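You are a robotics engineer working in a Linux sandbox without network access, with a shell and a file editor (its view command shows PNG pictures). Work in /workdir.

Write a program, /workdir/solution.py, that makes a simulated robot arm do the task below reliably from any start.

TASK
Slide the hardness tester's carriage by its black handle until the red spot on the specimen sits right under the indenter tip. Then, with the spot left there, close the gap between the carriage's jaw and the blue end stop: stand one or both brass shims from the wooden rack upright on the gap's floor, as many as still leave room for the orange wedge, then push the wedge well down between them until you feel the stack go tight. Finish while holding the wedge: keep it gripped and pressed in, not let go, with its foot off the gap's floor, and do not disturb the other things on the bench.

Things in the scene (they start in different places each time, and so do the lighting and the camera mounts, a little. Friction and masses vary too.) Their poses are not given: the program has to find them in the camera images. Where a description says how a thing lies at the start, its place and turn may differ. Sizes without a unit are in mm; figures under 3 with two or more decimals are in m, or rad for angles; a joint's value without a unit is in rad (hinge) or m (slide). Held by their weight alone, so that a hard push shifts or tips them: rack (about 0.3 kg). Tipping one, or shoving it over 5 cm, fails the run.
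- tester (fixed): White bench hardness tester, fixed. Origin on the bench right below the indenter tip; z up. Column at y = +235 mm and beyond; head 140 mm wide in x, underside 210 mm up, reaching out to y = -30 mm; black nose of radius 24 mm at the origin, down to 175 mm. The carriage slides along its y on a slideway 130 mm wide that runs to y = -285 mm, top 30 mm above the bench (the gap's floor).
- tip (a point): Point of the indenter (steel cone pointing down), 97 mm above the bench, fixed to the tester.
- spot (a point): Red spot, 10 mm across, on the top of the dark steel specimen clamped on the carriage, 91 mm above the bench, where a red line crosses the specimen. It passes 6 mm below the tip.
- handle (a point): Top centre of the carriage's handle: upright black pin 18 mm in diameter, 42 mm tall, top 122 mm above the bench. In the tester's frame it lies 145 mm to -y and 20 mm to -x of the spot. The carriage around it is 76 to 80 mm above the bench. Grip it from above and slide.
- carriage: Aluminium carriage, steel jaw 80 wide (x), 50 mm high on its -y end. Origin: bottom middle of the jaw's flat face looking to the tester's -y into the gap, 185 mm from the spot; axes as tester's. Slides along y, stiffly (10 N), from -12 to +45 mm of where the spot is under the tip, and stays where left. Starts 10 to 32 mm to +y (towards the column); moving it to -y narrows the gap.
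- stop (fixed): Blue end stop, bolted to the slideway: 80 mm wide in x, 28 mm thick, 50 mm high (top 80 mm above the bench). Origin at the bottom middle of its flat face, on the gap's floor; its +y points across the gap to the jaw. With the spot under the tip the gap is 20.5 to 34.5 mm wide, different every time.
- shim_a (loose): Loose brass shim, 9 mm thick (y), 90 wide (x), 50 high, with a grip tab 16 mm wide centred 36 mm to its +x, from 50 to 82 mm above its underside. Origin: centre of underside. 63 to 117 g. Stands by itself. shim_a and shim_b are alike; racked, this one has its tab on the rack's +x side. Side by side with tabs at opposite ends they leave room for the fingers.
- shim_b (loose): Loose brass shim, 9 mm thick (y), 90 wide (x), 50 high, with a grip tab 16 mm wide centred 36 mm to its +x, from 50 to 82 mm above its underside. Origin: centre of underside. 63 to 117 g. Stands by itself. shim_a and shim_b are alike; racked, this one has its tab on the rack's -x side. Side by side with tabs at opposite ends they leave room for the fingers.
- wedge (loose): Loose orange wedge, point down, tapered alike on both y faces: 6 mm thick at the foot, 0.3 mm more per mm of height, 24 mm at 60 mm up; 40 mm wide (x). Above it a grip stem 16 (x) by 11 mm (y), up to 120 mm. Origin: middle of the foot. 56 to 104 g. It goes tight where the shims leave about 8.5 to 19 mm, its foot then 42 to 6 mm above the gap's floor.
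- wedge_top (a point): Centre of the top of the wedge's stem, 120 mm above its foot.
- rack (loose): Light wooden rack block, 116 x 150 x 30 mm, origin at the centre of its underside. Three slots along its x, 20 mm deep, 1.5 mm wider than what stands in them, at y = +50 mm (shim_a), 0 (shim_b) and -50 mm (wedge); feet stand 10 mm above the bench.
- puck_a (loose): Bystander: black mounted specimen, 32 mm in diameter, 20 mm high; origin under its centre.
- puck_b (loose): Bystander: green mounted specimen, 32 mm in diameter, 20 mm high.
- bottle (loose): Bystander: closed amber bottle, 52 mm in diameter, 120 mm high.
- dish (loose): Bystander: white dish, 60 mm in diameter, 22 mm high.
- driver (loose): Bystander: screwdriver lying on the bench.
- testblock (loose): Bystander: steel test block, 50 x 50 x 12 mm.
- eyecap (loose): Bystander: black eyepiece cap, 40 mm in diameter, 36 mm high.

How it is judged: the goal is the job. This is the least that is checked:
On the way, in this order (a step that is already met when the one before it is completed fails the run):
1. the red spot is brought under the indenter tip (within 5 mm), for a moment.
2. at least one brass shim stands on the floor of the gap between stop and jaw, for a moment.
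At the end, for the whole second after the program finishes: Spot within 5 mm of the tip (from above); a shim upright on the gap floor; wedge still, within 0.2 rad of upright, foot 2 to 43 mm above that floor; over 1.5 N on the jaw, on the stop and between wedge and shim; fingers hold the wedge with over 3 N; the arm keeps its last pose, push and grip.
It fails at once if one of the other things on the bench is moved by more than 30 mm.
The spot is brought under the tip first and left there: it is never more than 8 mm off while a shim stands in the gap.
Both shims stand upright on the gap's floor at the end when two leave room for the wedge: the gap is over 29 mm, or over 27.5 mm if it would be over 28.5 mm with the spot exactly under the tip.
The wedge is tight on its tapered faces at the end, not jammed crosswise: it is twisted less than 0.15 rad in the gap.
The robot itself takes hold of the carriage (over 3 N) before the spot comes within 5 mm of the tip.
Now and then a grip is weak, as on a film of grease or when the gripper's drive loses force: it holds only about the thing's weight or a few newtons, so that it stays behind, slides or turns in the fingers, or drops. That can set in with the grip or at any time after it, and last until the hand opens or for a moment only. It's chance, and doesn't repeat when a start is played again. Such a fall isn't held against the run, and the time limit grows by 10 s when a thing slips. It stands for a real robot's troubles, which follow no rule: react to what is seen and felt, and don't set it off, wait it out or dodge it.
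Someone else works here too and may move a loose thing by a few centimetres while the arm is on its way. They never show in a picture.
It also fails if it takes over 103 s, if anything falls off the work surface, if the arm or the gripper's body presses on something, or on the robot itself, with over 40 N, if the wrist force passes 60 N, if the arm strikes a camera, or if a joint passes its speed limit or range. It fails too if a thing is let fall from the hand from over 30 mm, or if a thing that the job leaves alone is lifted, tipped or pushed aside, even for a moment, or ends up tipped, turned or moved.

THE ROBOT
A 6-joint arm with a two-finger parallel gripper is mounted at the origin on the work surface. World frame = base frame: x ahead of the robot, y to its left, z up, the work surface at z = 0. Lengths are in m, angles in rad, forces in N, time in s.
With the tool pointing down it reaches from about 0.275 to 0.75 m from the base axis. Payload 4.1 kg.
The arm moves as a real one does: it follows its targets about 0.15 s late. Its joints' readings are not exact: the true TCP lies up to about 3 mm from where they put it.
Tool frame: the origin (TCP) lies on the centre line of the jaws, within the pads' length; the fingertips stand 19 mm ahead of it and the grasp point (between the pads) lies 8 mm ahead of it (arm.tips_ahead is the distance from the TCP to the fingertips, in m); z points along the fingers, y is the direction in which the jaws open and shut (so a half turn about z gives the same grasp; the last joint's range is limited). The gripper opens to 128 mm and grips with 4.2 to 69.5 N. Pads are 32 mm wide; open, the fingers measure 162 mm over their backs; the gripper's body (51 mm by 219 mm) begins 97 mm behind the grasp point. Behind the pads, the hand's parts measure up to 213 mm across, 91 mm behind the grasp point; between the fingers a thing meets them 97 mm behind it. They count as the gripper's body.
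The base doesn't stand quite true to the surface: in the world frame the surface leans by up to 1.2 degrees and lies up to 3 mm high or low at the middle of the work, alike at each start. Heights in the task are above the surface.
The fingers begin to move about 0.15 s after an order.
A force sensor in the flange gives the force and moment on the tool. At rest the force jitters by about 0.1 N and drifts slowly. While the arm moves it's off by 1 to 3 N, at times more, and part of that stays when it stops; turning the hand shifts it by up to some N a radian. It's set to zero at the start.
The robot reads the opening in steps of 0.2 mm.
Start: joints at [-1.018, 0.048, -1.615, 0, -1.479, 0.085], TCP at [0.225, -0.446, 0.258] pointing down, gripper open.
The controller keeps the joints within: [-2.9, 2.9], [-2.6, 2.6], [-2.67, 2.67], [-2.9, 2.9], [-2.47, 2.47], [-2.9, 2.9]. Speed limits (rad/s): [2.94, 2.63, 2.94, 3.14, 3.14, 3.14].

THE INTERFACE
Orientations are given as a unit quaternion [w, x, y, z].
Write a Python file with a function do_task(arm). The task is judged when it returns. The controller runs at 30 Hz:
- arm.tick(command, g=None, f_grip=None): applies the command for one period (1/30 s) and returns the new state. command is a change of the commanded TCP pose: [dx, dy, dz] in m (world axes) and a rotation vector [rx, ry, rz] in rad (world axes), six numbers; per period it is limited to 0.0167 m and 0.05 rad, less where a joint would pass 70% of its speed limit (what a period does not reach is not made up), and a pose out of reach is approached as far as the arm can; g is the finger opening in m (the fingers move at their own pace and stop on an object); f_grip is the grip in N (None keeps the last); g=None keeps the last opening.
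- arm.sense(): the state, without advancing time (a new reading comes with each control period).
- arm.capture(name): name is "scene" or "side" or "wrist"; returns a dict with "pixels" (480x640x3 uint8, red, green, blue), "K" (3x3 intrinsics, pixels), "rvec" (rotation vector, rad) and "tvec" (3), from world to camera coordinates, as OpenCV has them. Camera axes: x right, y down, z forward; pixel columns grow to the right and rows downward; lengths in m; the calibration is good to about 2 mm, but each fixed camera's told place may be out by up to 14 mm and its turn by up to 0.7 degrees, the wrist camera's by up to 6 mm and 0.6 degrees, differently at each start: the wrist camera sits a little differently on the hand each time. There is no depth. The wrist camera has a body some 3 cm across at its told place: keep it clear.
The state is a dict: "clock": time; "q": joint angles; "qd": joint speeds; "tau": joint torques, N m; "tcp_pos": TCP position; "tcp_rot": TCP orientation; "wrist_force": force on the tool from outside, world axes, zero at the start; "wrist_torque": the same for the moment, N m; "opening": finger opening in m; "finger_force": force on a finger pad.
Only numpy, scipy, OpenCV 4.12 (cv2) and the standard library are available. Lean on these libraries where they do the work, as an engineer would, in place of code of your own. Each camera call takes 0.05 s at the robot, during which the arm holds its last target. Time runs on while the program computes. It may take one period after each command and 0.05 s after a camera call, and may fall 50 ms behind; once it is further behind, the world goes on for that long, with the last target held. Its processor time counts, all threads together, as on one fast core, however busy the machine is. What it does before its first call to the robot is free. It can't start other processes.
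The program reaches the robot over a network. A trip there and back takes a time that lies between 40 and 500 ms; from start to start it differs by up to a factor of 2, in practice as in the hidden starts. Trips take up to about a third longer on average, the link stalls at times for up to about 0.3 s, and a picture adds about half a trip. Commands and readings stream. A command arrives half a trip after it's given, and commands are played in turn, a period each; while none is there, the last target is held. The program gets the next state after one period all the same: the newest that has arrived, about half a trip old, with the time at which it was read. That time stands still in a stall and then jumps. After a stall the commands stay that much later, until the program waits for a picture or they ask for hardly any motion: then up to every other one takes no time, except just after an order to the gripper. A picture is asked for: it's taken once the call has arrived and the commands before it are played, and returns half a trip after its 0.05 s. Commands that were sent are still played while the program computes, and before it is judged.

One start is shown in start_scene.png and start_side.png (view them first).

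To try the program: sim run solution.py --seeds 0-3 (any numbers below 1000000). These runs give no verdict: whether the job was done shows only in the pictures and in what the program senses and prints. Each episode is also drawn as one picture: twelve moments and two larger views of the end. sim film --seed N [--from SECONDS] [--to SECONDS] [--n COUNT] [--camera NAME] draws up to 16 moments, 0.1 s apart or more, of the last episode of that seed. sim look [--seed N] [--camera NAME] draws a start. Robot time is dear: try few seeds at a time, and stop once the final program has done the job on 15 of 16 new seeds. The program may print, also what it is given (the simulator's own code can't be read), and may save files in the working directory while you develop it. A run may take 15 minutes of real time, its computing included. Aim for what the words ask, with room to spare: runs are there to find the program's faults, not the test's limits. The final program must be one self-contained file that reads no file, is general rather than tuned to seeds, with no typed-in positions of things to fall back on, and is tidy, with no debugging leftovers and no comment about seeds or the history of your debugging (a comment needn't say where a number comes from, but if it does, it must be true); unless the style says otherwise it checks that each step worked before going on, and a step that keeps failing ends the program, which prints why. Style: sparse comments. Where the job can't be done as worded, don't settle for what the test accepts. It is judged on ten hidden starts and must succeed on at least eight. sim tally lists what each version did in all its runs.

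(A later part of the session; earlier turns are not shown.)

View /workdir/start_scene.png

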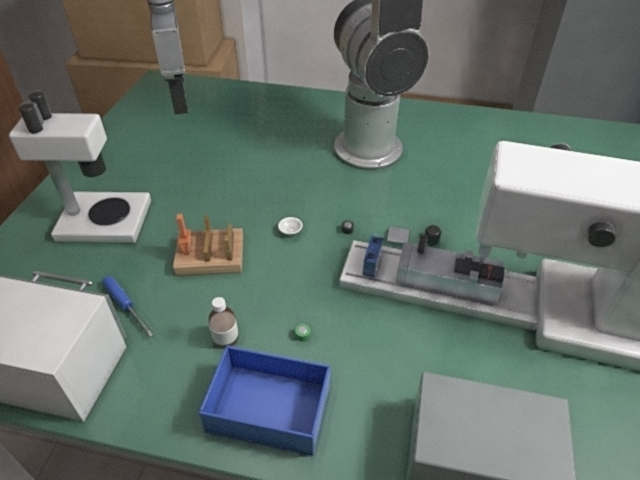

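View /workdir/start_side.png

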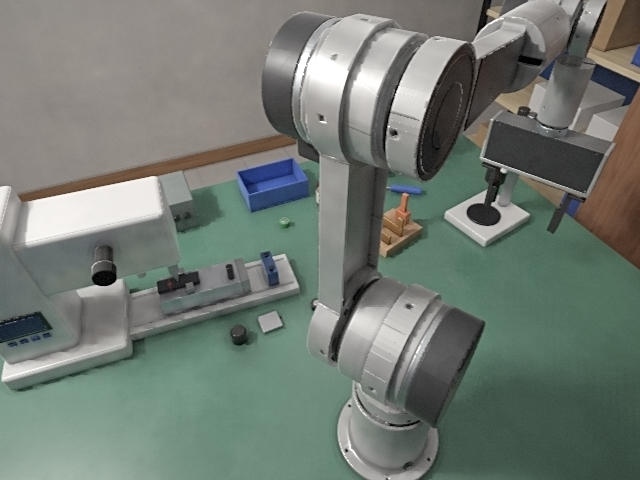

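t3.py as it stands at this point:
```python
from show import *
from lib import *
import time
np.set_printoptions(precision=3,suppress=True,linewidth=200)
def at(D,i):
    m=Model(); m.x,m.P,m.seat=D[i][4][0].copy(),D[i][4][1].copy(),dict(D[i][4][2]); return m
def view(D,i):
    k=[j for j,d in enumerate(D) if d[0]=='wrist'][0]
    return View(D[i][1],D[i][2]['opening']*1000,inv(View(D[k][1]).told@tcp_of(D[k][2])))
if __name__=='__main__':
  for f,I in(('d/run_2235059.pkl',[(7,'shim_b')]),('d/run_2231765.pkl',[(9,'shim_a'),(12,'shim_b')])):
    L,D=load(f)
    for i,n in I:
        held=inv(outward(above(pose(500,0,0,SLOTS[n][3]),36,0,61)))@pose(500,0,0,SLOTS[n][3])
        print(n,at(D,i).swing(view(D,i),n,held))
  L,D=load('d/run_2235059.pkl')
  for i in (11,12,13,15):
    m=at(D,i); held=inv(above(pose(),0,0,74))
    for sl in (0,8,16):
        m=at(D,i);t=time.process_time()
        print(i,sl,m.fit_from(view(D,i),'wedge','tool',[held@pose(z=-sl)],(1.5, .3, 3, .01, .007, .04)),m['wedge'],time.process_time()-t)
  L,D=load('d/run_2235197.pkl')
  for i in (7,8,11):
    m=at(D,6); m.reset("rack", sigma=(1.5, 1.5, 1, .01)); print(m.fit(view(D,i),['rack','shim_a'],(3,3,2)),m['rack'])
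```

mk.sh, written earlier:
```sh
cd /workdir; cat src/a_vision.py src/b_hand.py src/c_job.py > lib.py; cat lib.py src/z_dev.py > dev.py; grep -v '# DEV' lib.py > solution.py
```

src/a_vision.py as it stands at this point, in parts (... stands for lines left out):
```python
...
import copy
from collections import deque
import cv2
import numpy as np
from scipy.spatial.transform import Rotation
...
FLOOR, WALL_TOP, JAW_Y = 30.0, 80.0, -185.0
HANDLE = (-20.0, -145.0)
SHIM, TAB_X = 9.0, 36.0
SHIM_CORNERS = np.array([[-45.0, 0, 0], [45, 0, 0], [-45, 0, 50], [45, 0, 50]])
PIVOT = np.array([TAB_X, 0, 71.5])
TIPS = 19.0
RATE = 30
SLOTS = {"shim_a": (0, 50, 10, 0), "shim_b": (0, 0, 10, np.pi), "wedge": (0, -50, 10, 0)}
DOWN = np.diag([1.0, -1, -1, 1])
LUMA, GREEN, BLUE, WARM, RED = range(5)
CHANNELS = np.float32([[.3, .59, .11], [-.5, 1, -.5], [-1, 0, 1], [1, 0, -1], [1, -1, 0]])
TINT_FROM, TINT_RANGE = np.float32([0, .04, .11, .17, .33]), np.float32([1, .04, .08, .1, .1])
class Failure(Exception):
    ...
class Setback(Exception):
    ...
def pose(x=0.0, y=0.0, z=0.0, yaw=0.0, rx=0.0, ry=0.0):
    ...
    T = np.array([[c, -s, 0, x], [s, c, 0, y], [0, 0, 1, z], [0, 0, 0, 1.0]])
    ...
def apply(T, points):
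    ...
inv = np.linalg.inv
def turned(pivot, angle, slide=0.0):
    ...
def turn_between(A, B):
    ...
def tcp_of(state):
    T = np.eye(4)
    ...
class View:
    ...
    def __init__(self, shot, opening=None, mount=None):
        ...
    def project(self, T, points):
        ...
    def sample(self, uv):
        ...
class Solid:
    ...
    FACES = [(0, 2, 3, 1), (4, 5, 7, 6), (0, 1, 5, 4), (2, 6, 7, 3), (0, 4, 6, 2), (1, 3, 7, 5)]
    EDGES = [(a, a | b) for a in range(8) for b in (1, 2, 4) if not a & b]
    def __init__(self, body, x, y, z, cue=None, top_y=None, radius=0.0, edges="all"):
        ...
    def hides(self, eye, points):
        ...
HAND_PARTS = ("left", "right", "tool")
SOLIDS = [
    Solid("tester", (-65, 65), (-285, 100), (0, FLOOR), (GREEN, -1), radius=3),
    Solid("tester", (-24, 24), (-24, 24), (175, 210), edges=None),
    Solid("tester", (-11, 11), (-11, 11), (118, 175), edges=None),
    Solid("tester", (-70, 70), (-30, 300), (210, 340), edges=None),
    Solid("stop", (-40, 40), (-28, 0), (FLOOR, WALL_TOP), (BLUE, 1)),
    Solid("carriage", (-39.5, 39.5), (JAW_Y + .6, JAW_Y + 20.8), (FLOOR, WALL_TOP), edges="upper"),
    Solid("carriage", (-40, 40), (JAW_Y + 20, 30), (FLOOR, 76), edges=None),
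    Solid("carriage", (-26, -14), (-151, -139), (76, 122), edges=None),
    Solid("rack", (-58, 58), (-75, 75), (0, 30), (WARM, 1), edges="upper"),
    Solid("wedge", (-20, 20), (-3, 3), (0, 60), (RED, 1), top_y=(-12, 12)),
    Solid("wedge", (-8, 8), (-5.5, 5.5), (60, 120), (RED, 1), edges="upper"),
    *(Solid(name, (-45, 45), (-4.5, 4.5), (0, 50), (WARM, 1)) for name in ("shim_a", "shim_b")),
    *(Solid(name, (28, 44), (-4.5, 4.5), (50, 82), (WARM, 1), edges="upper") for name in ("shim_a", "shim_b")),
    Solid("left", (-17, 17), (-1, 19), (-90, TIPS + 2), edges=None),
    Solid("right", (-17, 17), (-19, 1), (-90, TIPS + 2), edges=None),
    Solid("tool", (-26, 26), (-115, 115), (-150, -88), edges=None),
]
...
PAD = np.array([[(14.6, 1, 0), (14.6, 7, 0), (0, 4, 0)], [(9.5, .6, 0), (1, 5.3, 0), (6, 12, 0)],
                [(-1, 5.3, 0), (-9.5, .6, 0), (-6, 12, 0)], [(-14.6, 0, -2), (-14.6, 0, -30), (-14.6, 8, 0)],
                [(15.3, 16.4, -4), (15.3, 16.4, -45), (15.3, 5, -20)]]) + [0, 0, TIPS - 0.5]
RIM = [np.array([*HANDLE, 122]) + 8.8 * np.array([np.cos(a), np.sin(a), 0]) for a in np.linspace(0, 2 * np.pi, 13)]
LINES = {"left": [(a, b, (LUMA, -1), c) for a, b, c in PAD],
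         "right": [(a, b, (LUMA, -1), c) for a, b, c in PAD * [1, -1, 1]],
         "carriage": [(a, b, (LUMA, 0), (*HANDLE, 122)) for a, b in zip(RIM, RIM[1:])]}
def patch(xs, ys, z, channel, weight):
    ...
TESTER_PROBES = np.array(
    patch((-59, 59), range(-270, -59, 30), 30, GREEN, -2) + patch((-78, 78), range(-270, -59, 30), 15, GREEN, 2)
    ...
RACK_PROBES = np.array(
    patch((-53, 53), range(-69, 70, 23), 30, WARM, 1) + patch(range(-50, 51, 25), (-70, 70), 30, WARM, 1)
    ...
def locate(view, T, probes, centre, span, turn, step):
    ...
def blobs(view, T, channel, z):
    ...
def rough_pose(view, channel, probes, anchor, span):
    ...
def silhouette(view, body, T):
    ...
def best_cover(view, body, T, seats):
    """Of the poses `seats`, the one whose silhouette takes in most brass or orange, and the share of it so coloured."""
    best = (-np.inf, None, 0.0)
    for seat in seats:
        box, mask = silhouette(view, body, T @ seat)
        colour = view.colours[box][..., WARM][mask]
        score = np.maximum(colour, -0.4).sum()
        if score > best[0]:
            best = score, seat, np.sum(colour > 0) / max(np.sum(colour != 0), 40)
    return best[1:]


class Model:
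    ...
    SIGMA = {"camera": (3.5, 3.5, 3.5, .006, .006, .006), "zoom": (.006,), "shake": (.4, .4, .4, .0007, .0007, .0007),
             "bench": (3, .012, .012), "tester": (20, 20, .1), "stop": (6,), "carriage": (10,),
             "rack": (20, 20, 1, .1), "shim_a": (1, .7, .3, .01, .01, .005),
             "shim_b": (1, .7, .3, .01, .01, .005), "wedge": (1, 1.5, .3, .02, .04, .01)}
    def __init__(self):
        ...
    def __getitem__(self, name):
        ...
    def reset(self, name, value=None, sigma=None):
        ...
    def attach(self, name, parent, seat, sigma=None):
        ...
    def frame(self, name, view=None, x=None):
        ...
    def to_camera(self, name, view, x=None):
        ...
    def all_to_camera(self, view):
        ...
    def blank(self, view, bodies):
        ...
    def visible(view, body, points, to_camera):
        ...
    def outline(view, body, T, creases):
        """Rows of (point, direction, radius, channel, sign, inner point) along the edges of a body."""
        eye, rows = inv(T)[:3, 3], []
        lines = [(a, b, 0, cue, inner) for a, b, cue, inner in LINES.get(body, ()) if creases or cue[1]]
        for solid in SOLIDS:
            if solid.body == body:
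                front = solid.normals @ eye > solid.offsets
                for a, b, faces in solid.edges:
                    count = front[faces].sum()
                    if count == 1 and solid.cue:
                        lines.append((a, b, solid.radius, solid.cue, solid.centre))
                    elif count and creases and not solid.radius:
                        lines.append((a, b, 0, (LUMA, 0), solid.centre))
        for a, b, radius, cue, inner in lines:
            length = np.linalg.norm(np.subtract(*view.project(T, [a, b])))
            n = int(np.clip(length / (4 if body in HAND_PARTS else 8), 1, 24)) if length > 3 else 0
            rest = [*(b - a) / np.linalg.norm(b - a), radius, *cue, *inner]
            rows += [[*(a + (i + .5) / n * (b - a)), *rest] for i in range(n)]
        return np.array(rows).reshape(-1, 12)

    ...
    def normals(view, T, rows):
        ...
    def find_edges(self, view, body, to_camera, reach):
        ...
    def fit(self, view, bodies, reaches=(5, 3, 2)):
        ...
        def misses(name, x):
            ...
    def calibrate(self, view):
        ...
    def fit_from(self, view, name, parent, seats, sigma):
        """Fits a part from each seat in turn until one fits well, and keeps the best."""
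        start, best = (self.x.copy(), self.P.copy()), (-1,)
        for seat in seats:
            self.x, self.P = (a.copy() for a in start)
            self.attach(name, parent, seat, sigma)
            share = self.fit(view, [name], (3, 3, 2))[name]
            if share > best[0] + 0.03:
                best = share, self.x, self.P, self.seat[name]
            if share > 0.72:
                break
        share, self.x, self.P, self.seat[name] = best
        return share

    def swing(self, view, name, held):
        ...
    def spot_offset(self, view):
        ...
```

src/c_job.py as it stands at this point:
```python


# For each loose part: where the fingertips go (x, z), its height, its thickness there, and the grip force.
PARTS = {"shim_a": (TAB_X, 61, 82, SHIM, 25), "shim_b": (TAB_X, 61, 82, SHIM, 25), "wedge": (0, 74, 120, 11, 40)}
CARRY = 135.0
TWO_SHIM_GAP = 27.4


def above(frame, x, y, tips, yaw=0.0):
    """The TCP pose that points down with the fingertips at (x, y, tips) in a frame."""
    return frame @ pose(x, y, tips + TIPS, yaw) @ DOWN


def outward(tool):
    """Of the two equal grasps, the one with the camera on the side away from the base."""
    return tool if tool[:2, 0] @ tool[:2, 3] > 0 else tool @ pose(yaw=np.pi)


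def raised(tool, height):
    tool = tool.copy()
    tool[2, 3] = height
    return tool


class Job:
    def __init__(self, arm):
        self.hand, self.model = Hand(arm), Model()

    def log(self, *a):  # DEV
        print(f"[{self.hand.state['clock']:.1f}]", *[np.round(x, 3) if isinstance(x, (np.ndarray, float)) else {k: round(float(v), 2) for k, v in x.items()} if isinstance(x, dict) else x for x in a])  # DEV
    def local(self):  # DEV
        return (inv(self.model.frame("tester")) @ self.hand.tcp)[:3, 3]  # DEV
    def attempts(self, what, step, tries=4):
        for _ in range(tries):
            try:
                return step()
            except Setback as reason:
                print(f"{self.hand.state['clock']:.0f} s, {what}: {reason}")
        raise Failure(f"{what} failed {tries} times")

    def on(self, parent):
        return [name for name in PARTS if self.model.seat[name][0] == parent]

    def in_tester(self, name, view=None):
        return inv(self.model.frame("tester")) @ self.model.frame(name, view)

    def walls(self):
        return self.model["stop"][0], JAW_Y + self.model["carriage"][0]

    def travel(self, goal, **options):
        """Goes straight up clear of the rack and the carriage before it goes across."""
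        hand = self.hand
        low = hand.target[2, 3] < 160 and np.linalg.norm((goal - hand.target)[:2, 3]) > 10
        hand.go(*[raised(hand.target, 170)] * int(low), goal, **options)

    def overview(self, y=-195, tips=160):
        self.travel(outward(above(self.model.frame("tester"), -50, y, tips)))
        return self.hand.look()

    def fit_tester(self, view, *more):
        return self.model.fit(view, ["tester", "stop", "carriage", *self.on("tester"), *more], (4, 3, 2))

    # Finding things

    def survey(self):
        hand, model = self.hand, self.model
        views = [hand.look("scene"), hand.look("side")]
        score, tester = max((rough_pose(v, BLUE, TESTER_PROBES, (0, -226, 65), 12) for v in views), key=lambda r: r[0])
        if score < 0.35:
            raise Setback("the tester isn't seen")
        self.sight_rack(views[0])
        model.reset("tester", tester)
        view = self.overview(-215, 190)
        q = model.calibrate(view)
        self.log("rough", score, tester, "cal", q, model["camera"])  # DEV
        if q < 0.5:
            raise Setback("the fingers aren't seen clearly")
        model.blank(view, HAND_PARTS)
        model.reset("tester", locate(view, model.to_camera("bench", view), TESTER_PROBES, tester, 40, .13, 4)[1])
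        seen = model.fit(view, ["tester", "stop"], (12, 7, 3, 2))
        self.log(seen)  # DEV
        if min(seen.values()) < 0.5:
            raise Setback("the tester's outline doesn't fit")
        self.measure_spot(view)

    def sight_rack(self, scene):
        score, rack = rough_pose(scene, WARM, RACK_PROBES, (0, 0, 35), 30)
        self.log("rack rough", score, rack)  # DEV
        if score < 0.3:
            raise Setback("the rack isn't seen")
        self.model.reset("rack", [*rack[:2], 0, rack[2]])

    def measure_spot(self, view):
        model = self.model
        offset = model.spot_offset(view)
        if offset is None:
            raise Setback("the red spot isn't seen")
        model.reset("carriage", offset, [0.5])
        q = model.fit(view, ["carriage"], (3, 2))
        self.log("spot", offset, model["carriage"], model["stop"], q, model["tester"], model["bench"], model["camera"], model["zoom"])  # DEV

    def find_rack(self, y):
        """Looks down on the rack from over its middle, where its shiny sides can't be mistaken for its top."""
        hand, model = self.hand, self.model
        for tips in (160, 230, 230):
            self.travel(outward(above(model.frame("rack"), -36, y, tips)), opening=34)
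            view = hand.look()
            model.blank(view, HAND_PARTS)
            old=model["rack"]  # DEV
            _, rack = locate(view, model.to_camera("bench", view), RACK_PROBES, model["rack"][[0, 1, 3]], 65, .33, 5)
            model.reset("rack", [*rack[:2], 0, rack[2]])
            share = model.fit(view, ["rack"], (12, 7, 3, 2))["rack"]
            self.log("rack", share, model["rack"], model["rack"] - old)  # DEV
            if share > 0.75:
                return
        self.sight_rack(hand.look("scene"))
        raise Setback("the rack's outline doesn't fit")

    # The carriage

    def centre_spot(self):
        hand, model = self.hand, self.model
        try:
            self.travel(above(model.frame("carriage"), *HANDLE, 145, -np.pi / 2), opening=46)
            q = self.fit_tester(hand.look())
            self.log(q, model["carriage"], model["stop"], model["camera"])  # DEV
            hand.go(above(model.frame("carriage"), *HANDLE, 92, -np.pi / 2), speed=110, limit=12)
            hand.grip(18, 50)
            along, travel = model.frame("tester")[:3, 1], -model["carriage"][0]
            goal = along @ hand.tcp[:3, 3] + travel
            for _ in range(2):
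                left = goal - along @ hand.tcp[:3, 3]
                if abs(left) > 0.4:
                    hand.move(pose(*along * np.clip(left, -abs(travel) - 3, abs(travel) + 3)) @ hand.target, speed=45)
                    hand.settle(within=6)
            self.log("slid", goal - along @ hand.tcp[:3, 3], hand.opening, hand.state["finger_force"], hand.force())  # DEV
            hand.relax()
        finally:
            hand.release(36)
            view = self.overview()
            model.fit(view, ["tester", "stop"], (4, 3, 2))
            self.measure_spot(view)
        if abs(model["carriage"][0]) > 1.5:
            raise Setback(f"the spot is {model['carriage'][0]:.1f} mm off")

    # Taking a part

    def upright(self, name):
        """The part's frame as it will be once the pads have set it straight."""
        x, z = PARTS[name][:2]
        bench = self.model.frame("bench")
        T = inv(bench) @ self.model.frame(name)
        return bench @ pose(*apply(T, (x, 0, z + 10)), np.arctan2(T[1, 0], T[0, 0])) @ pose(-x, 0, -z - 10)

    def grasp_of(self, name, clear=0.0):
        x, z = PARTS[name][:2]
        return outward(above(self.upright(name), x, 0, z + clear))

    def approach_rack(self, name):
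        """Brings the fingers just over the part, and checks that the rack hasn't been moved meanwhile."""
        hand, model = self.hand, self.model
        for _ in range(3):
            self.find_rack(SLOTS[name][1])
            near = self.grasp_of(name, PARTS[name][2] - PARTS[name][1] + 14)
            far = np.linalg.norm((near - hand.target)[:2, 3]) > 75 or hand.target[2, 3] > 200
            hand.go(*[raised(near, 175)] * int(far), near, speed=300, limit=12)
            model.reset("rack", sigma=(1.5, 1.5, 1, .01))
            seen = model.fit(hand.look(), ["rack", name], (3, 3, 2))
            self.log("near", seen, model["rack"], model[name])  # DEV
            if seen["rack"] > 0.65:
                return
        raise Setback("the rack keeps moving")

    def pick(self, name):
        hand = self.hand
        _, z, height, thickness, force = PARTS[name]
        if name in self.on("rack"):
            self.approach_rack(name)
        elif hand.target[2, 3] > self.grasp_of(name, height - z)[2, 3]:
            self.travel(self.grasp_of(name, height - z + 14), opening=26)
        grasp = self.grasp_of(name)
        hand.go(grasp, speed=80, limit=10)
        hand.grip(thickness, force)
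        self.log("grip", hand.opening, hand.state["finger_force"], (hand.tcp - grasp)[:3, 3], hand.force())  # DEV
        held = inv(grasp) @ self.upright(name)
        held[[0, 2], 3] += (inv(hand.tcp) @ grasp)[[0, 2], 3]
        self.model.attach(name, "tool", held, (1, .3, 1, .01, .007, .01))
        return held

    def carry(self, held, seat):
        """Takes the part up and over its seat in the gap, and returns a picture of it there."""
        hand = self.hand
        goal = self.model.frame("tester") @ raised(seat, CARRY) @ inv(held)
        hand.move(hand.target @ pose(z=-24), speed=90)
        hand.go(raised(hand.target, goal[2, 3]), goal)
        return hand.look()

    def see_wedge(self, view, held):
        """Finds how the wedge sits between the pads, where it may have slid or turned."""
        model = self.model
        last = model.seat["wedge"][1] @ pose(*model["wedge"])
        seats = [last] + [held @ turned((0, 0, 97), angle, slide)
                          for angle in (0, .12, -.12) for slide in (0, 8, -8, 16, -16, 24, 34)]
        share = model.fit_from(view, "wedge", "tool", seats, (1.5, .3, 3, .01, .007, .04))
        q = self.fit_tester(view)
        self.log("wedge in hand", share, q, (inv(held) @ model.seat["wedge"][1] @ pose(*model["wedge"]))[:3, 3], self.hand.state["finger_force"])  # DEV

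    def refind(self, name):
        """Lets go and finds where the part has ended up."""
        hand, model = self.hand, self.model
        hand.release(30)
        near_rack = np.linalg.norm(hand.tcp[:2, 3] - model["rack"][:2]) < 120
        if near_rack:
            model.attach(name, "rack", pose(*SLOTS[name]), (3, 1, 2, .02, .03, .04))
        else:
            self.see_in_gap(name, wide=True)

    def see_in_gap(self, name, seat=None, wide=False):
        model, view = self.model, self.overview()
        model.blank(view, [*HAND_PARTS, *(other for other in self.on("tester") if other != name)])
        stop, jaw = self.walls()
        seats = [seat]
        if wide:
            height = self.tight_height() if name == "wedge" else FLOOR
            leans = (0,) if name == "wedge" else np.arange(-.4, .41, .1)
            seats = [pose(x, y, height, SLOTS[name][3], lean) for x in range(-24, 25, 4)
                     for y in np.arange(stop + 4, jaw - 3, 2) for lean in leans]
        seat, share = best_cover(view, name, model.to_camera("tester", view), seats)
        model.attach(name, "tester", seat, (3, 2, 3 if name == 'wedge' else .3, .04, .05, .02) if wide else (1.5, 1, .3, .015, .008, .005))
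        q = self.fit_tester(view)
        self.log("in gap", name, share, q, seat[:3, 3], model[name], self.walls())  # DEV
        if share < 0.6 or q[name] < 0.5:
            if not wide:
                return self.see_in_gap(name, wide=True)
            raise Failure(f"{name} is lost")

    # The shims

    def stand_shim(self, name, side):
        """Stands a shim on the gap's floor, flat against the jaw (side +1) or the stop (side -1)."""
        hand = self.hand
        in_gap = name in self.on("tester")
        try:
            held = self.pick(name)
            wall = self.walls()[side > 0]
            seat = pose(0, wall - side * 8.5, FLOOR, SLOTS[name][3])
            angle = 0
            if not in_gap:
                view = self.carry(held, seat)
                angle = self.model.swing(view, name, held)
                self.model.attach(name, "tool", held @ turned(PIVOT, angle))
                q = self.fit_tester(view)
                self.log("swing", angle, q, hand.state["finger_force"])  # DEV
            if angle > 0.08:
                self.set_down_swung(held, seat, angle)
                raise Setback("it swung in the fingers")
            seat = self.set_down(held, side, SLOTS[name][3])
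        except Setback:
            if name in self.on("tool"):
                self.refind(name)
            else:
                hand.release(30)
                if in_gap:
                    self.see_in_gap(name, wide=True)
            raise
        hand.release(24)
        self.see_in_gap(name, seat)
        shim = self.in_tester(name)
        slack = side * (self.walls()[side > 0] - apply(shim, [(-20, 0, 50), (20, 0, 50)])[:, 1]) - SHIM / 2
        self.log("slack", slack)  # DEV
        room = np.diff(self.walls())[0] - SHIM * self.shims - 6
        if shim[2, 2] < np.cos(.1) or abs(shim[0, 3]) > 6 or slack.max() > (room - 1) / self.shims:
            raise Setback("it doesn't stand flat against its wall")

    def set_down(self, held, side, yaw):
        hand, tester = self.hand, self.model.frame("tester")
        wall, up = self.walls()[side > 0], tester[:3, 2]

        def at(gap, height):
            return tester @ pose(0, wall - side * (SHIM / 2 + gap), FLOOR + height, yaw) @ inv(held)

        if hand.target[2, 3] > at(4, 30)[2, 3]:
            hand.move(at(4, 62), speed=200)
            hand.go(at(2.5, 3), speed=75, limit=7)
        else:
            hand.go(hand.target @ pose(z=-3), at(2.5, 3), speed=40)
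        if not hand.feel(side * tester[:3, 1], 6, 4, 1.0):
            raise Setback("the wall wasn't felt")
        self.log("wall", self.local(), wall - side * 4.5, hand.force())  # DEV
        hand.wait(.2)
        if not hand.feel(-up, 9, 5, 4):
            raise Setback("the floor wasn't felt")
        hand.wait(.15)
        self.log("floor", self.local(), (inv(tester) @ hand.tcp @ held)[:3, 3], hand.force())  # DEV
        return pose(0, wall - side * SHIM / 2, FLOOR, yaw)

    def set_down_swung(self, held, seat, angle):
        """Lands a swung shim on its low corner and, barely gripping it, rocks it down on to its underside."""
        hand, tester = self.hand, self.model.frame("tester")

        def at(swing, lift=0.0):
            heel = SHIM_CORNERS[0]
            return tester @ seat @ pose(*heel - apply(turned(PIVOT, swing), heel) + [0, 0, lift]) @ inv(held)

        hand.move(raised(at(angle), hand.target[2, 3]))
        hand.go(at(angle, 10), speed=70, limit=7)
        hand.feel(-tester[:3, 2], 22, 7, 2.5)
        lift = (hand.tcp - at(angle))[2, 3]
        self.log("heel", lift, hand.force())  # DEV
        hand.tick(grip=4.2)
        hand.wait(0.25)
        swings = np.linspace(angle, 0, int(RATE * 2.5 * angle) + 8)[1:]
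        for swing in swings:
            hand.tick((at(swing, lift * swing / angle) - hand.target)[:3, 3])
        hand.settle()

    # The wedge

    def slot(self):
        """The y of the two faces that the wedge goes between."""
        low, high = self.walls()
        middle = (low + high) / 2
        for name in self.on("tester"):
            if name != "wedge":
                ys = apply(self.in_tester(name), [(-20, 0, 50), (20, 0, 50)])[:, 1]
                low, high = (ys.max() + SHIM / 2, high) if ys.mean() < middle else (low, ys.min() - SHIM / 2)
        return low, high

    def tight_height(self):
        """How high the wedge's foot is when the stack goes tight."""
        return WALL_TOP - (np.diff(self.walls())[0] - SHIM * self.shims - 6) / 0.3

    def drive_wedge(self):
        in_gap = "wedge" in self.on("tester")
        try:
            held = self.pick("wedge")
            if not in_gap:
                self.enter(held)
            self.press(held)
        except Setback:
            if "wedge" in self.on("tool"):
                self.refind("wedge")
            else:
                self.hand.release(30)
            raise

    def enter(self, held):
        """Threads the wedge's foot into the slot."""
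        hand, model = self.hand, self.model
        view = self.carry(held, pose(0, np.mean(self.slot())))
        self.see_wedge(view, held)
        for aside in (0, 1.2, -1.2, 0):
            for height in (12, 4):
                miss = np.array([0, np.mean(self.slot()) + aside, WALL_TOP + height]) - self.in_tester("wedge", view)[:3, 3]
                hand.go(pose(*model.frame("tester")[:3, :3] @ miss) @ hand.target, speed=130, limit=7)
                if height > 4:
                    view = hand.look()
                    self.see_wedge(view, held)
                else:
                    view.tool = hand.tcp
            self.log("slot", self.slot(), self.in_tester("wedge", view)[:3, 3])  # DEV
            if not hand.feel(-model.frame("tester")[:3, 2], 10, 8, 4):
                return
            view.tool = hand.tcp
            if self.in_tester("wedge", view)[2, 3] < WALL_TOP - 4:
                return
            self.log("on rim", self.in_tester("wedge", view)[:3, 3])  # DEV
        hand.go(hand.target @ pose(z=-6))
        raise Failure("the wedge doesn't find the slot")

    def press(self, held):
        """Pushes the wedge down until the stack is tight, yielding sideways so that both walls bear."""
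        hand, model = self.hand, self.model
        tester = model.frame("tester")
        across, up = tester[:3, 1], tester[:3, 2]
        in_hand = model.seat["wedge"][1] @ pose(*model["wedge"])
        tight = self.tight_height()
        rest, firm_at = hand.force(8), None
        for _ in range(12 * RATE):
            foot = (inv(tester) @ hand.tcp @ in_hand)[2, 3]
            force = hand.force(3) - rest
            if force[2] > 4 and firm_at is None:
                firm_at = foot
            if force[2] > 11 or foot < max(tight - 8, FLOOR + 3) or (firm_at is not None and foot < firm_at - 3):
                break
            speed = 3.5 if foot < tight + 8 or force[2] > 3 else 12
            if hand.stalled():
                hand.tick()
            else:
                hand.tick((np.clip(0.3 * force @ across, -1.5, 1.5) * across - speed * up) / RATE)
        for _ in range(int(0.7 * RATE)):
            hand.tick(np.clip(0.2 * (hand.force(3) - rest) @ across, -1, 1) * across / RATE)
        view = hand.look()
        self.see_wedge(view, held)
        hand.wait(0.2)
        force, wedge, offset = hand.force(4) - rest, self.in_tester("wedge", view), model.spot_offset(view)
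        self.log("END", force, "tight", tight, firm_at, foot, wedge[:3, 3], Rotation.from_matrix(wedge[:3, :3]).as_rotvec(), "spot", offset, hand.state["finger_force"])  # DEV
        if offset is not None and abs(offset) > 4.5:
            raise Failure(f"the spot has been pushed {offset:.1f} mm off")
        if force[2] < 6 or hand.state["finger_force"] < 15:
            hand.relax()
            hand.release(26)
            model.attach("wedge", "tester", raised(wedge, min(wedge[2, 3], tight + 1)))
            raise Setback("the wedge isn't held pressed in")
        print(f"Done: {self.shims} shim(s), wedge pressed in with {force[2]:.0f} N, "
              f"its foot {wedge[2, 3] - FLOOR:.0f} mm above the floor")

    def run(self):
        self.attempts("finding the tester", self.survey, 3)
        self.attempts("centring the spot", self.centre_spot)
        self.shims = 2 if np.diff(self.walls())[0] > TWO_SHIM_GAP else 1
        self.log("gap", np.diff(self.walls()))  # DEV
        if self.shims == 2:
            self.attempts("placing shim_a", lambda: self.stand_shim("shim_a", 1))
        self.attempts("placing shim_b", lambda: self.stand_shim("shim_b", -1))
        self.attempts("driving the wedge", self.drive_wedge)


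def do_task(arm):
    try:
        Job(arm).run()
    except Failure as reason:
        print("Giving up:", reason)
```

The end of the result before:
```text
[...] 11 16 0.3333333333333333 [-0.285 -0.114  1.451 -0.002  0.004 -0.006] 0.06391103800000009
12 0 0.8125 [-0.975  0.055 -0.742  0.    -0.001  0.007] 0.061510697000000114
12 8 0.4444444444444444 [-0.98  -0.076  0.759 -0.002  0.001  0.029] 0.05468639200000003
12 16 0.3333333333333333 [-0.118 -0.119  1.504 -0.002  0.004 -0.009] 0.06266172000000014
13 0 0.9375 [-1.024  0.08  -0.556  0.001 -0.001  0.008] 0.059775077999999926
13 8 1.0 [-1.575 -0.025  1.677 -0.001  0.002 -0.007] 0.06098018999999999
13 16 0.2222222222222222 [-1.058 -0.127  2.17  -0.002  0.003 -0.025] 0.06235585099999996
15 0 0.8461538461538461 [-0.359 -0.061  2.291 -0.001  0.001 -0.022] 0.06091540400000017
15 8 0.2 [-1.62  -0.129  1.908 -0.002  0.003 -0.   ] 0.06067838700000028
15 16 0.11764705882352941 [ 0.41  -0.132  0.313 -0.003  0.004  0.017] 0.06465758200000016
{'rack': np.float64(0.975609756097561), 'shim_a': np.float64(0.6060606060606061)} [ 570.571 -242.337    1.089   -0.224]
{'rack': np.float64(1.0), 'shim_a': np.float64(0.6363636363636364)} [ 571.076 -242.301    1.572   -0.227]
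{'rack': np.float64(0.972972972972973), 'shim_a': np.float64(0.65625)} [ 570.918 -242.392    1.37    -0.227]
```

```bash
cd /workdir; python3 - <<'E'
s=open('src/a_vision.py').read()
s=s.replace('(4 if body in HAND_PARTS else 8)','(4 if body in (*HAND_PARTS, "wedge") else 8)')
s=s.replace("        for seat in seats:\n            self.x, self.P","        for i, seat in enumerate(seats):\n            self.x, self.P").replace("best[0] + 0.03","best[0] + 0.06").replace("if share > 0.72:","if i >= 2 and best[0] > 0.65:")
s=s.replace("in turn until one fits well, and keeps the best","in turn, from at least three, and keeps the best")
open('src/a_vision.py','w').write(s)
s=open('src/c_job.py').read()
s=s.replace('''[last] + [held @ turned((0, 0, 97), angle, slide)
                          for angle in (0, .12, -.12) for slide in (0, 8, -8, 16, -16, 24, 34)]''','''[last @ pose(z=z) for z in (0, 7, -7)] + [held @ turned((0, 0, 97), angle, slide)
                                                          for angle in (0, .12, -.12) for slide in (0, 14, -14, 21, 28, 35)]''')
open('src/c_job.py','w').write(s)
E
sh mk.sh; python3 t3.py | sed -n 4,15p; sim run dev.py --seeds 0-2
```

```text
11 0 0.9444444444444444 [-1.486  0.112 -2.15   0.002  0.001  0.006] 0.06009120899999987
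11 8 0.8611111111111112 [-2.339  0.013  1.675 -0.001  0.002  0.005] 0.06012962499999985
11 16 0.3142857142857143 [-0.782 -0.146  1.72  -0.003  0.004  0.017] 0.05936631200000009
12 0 0.918918918918919 [-0.988  0.052 -1.232 -0.    -0.001  0.005] 0.05724445399999989
12 8 0.9444444444444444 [-1.637 -0.051  2.524 -0.002  0.001 -0.002] 0.05417681200000013
12 16 0.34285714285714286 [ 0.274 -0.145  2.56  -0.003  0.005 -0.009] 0.05495795399999981
13 0 0.9459459459459459 [-1.17   0.075 -1.209 -0.    -0.001  0.007] 0.05393869000000007
13 8 0.9705882352941176 [-1.747 -0.042  2.628 -0.001  0.003 -0.001] 0.05640215199999998
13 16 0.4117647058823529 [ 0.517 -0.153  1.165 -0.003  0.005  0.01 ] 0.0591825210000001
15 0 0.8333333333333334 [ 0.024 -0.131  3.545 -0.003  0.002 -0.02 ] 0.06130409299999995
15 8 0.4 [-1.957 -0.133  3.079 -0.002  0.003  0.008] 0.06414366800000004
15 16 0.19444444444444445 [ 0.415 -0.174  0.938 -0.004  0.005  0.019] 0.058154327999999866
seed 0: ran (43.22 s, 0.85 s of it while the program computed)
  peaks (forces smoothed over 0.04 s; joint_speed as a share of its limit): {'wrist_N': 26.56, 'joint_speed': 0.47}
  printed:
    [0.4] rack rough 0.597 [ 432.51  -249.826   -0.142]
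    [2.8] rough 0.658 [436.85  251.504  -0.142] cal 0.8 [ 2.117  2.958 -1.426 -0.007 -0.005 -0.003]
    [2.8] {'tester': 0.84, 'stop': 0.98}
    [2.8] spot 21.924 [21.744] [-207.573] {'carriage': 1.0} [451.307 247.631  -0.116] [-0.313 -0.006 -0.   ] [ 1.934  2.939 -1.005 -0.007 -0.005 -0.003] [0.002]
    [5.4] {'tester': 0.98, 'stop': 0.78, 'carriage': 0.96} [21.987] [-207.419] [ 3.124  3.793 -0.718 -0.007 -0.    -0.008]
    [8.6] slid -0.027 17.019 50.001 [ 0.193 10.095  2.305]
    [11.8] spot 0.367 [-0.086] [-207.261] {'carriage': 0.98} [449.984 246.413  -0.115] [-2.081 -0.01   0.006] [ 3.176  3.687 -0.398 -0.007 -0.001 -0.008] [0.007]
    [11.8] gap [22.175]
    [13.6] rack 1.0 [ 446.102 -253.643    0.444   -0.145] [13.592 -3.817  0.444 -0.003]
    [15.2] near {'rack': 1.0, 'shim_b': 0.8} [ 446.408 -253.92     0.581   -0.146] [ 0.12  -0.053 -0.052  0.004 -0.002 -0.   ]
    [16.7] grip 8.784 24.988 [ 0.331 -0.464  0.658] [-0.774  0.67   0.538]
    [19.4] swing 0.015 {'tester': 0.91, 'stop': 1.0, 'carriage': 0.89} 24.988
    [22.1] wall [ -35.29  -202.613  114.165] -202.76 [-1.028  1.587 -1.667]
    [23.4] floor [ -34.535 -202.775  112.115] [   1.308 -202.708   31.564] [-3.747  6.289 20.634]
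    [25.2] in gap shim_b 0.806 {'tester': 0.88, 'stop': 1.0, 'carriage': 0.95, 'shim_b': 0.84} [   0.   -202.76   30.  ] [-0.579  0.441 -0.027 -0.004  0.006 -0.   ] (np.float64(-207.1992014419805), np.float64(-185.72427839262957))
    [25.2] slack [-0.291 -0.13 ]
    [27.4] rack 1.0 [ 445.951 -253.752    0.538   -0.144] [-0.444  0.179 -0.223  0.002]
    [29.0] near {'rack': 0.95, 'wedge': 0.88} [ 446.048 -253.932    0.571   -0.144] [-0.454  0.045 -0.058  0.001  0.005  0.003]
    [31.2] grip 10.797 39.965 [ 0.255 -0.533  0.607] [-0.663 -0.252  0.709]
    [34.2] wedge in hand 0.944 {'tester': 0.87, 'stop': 0.89, 'carriage': 0.97, 'shim_b': 0.74} [-0.939  0.103 -1.334] 39.965
    [35.4] wedge in hand 1.0 {'tester': 0.85, 'stop': 0.95, 'carriage': 0.96, 'shim_b': 0.89} [-0.355  0.089 -1.248] 39.965
    [36.0] slot (np.float64(-198.3045525894175), np.float64(-185.7601238932204)) [  -1.966 -192.156   83.049]
    [41.5] wedge in hand 0.972 {'tester': 0.92, 'stop': 1.0, 'carriage': 0.96, 'shim_b': 1.0} [-0.86   0.136 -2.261] 39.966
    [41.8] END [-4.561  0.494 18.704] tight 58.597 58.235 57.805 [   0.029 -191.941   56.825] [ 0.003 -0.004  0.001] spot 1.448 39.966
    Done: 1 shim(s), wedge pressed in with 19 N, its foot 27 mm above the floor
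    d/run_2236694.pkl
seed 1: ran (67.97 s, 1.27 s of it while the program computed)
  peaks (forces smoothed over 0.04 s; joint_speed as a share of its limit): {'wrist_N': 16.26, 'joint_speed': 0.47}
  printed:
    [0.3] rack rough 0.624 [ 587.691 -237.066   -0.208]
    [2.9] rough 0.716 [409.975 300.931   0.125] cal 1.0 [-3.769  2.055 -1.418 -0.003 -0.003 -0.001]
    [2.9] {'tester': 0.85, 'stop': 1.0}
    [2.9] spot 21.704 [21.702] [-214.146] {'carriage': 0.98} [419.647 303.93    0.112] [-0.678 -0.005  0.002] [-3.865  1.906 -0.889 -0.003 -0.004 -0.001] [0.001]
    [5.4] {'tester': 0.96, 'stop': 0.98, 'carriage': 0.93} [22.155] [-213.726] [-3.331  2.491 -1.078 -0.003 -0.001 -0.003]
    [8.6] slid -0.39 17.019 50.0 [-3.831  9.761  7.106]
    [11.7] spot 0.165 [-0.011] [-213.686] {'carriage': 0.86} [419.151 302.919   0.112] [-1.995 -0.005  0.008] [-3.26   2.399 -0.83  -0.003 -0.001 -0.004] [0.002]
    [11.7] gap [28.675]
    [13.8] rack 1.0 [ 570.739 -242.089    1.046   -0.225] [-16.951  -5.023   1.046  -0.016]
    [15.4] near {'rack': 0.97, 'shim_a': 0.75} [ 570.79  -242.359    1.539   -0.226] [-0.065 -0.094 -0.013 -0.004  0.004 -0.   ]
    [17.0] grip 8.784 24.965 [ 0.304 -0.435  0.562] [ 0.132  0.097 -0.645]
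    [19.7] swing -0.0 {'tester': 0.58, 'stop': 0.94, 'carriage': 0.8} 24.966
    [22.6] wall [  36.305 -190.215  113.839] -189.688 [-0.321 -2.374 -0.259]
    [23.7] floor [  37.173 -190.641  111.932] [   0.976 -190.631   31.284] [-1.816 -0.418 13.817]
    [25.6] in gap shim_a 0.89 {'tester': 0.91, 'stop': 0.91, 'carriage': 0.88, 'shim_a': 0.88} [   0.    -189.688   30.   ] [ 1.03   0.347  0.029 -0.005  0.004  0.001] (np.float64(-213.84206532500139), np.float64(-185.25128801992284))
    [25.6] slack [-0.343 -0.126]
    [27.7] rack 1.0 [ 570.734 -241.986    0.786   -0.225] [-0.057  0.397 -0.807  0.001]
    [28.9] near {'rack': 1.0, 'shim_b': 0.49} [ 570.975 -242.052    1.021   -0.225] [ 0.361 -0.747  0.002  0.01   0.     0.   ]
    [30.4] grip 8.784 25.0 [ 0.262 -0.542  0.61 ] [ 0.061  0.33  -0.657]
    [33.1] swing -0.015 {'tester': 0.91, 'stop': 0.94, 'carriage': 0.94, 'shim_a': 0.97} 25.001
    [35.9] wall [ -35.493 -209.398  114.007] -209.38 [-0.764  2.773 -0.965]
    [36.6] floor [ -35.221 -209.443  113.578] [   0.597 -209.356   33.056] [-2.184  5.493  1.048]
    [38.2] in gap shim_b 0.75 {'tester': 0.9, 'stop': 0.97, 'carriage': 0.86, 'shim_a': 0.9, 'shim_b': 0.84} [   0.   -209.38   30.  ] [ 0.372 -0.817 -0.023 -0.002  0.005  0.001] (np.float64(-213.89688874376978), np.float64(-185.34061766680247))
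    [38.2] slack [1.056 1.122]
    [40.3] rack 1.0 [ 570.312 -241.886    0.583   -0.225] [-0.639  0.189 -0.513  0.   ]
    [41.6] near {'rack': 0.99, 'wedge': 0.78} [ 570.313 -242.105    0.794   -0.224] [ 0.576  0.039 -0.009 -0.003  0.005  0.004]
    [43.6] grip 10.797 39.955 [ 0.334 -0.55   0.674] [ 0.104 -0.092  0.92 ]
    45 s, driving the wedge: it slipped out of the fingers
    [46.3] rack 1.0 [ 570.348 -241.956    0.547   -0.224] [ 0.035  0.149 -0.246  0.001]
    [47.8] near {'rack': 0.99, 'wedge': 0.78} [ 570.391 -242.189    0.739   -0.223] [ 1.052 -0.927 -0.344 -0.004 -0.003 -0.008]
    [49.8] grip 10.797 39.991 [ 0.373 -0.433  0.689] [0.544 1.391 1.42 ]
    51 s, driving the wedge: it slipped out of the fingers
    [52.5] rack 1.0 [ 570.412 -242.028    0.47    -0.222] [ 0.022  0.161 -0.268  0.001]
    [53.9] near {'rack': 0.99, 'wedge': 0.74} [ 570.399 -242.249    0.635   -0.222] [-0.093 -0.686 -0.725 -0.004  0.002  0.003]
    [55.9] grip 10.797 39.981 [ 0.405 -0.338  0.679] [0.549 1.568 1.372]
    [58.8] wedge in hand 0.794 {'tester': 0.87, 'stop': 0.7, 'carriage': 0.91, 'shim_a': 0.83, 'shim_b': 0.89} [ 0.252  0.003 -1.997] 39.982
    [59.9] wedge in hand 0.829 {'tester': 0.81, 'stop': 0.81, 'carriage': 0.88, 'shim_a': 0.9, 'shim_b': 0.84} [ 0.201 -0.031 -2.682] 39.983
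    [60.5] slot (np.float64(-203.7544791365081), np.float64(-194.21165425688187)) [  -1.453 -198.805   83.405]
    [66.3] wedge in hand 0.853 {'tester': 0.93, 'stop': 0.95, 'carriage': 0.85, 'shim_a': 0.71, 'shim_b': 0.76} [ 0.058 -0.008 -1.404] 39.982
    [66.6] END [-3.892 -0.375 16.874] tight 64.786 61.76 61.135 [   0.548 -199.779   62.33 ] [ 0.001 -0.017  0.002] spot 0.836 39.982
    Done: 2 shim(s), wedge pressed in with 17 N, its foot 32 mm above the floor
    d/run_2237258.pkl
seed 2: ran (42.54 s, 1.06 s of it while the program computed)
  peaks (forces smoothed over 0.04 s; joint_speed as a share of its limit): {'wrist_N': 19.15, 'joint_speed': 0.46}
  printed:
    [0.3] rack rough 0.643 [ 527.523 -181.945   -0.075]
    [3.0] rough 0.703 [591.487 288.464  -0.075] cal 1.0 [ 0.855  3.337  0.996  0.005 -0.003  0.002]
    [3.0] {'tester': 0.9, 'stop': 0.98}
    [3.0] spot 17.113 [16.851] [-209.579] {'carriage': 0.85} [593.55  273.556  -0.092] [-1.12  -0.01   0.001] [ 0.559  3.287  1.463  0.005 -0.004  0.003] [0.001]
    [5.6] {'tester': 1.0, 'stop': 0.96, 'carriage': 0.84} [16.836] [-209.462] [1.013 3.986 2.014 0.005 0.    0.001]
    [8.5] slid -0.547 17.019 50.001 [ 2.534 10.121 -2.376]
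    [11.7] spot 0.631 [0.044] [-209.324] {'carriage': 0.79} [592.525 273.148  -0.092] [-1.615 -0.009  0.006] [1.056 3.992 2.222 0.005 0.    0.001] [0.006]
    [11.7] gap [24.368]
    [13.3] rack 1.0 [ 517.775 -198.752    0.805   -0.088] [ -9.748 -16.807   0.805  -0.013]
    [14.5] near {'rack': 1.0, 'shim_b': 0.87} [ 517.898 -198.864    1.036   -0.088] [-0.299 -0.182 -0.021 -0.    -0.001 -0.   ]
    [16.1] grip 8.784 24.994 [ 0.351 -0.372  0.633] [0.241 0.861 0.875]
    [18.8] swing 0.03 {'tester': 0.91, 'stop': 0.89, 'carriage': 0.95} 24.995
    [21.5] wall [ -35.426 -204.417  113.919] -204.88 [-0.295  1.959 -2.119]
    [22.2] floor [ -35.169 -204.559  113.634] [   0.629 -204.49    33.082] [-1.714  4.088  0.66 ]
    [23.9] in gap shim_b 0.834 {'tester': 0.84, 'stop': 0.94, 'carriage': 0.74, 'shim_b': 0.96} [   0.   -204.88   30.  ] [ 0.849 -0.178 -0.001  0.001  0.001  0.001] (np.float64(-209.37903539990288), np.float64(-185.7871296396549))
    [23.9] slack [0.253 0.226]
    [25.7] rack 1.0 [ 517.177 -198.786    0.794   -0.088] [-0.665  0.087 -0.41   0.   ]
    [27.2] near {'rack': 1.0, 'wedge': 0.88} [ 517.296 -198.991    0.886   -0.087] [-0.411 -0.17  -0.058 -0.002  0.002  0.003]
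    [29.2] grip 10.797 39.925 [ 0.338 -0.589  0.755] [ 0.07  -0.202  3.003]
    [32.4] wedge in hand 0.972 {'tester': 0.87, 'stop': 0.9, 'carriage': 1.0, 'shim_b': 1.0} [ 0.132  0.009 -2.361] 39.923
    [33.6] wedge in hand 0.833 {'tester': 0.84, 'stop': 0.9, 'carriage': 0.89, 'shim_b': 0.9} [-0.292  0.012 -3.76 ] 39.924
    [34.2] slot (np.float64(-200.10632449730497), np.float64(-185.82967056039462)) [  -0.704 -192.357   84.297]
    [40.9] wedge in hand 0.939 {'tester': 0.96, 'stop': 0.96, 'carriage': 0.9, 'shim_b': 0.8} [-1.07   0.022 -4.336] 39.923
    [41.1] END [-5.098  0.536 19.15 ] tight 51.521 50.221 49.707 [  -0.014 -193.215   49.   ] [ 0.004 -0.011  0.003] spot 1.607 39.923
    Done: 1 shim(s), wedge pressed in with 19 N, its foot 19 mm above the floor
    d/run_2236706.pkl
seed 0 drawn, picture: /workdir/pics/film_10_0.png
seed 1 drawn, picture: /workdir/pics/film_10_1.png
seed 2 drawn, picture: /workdir/pics/film_10_2.png
3 run
```

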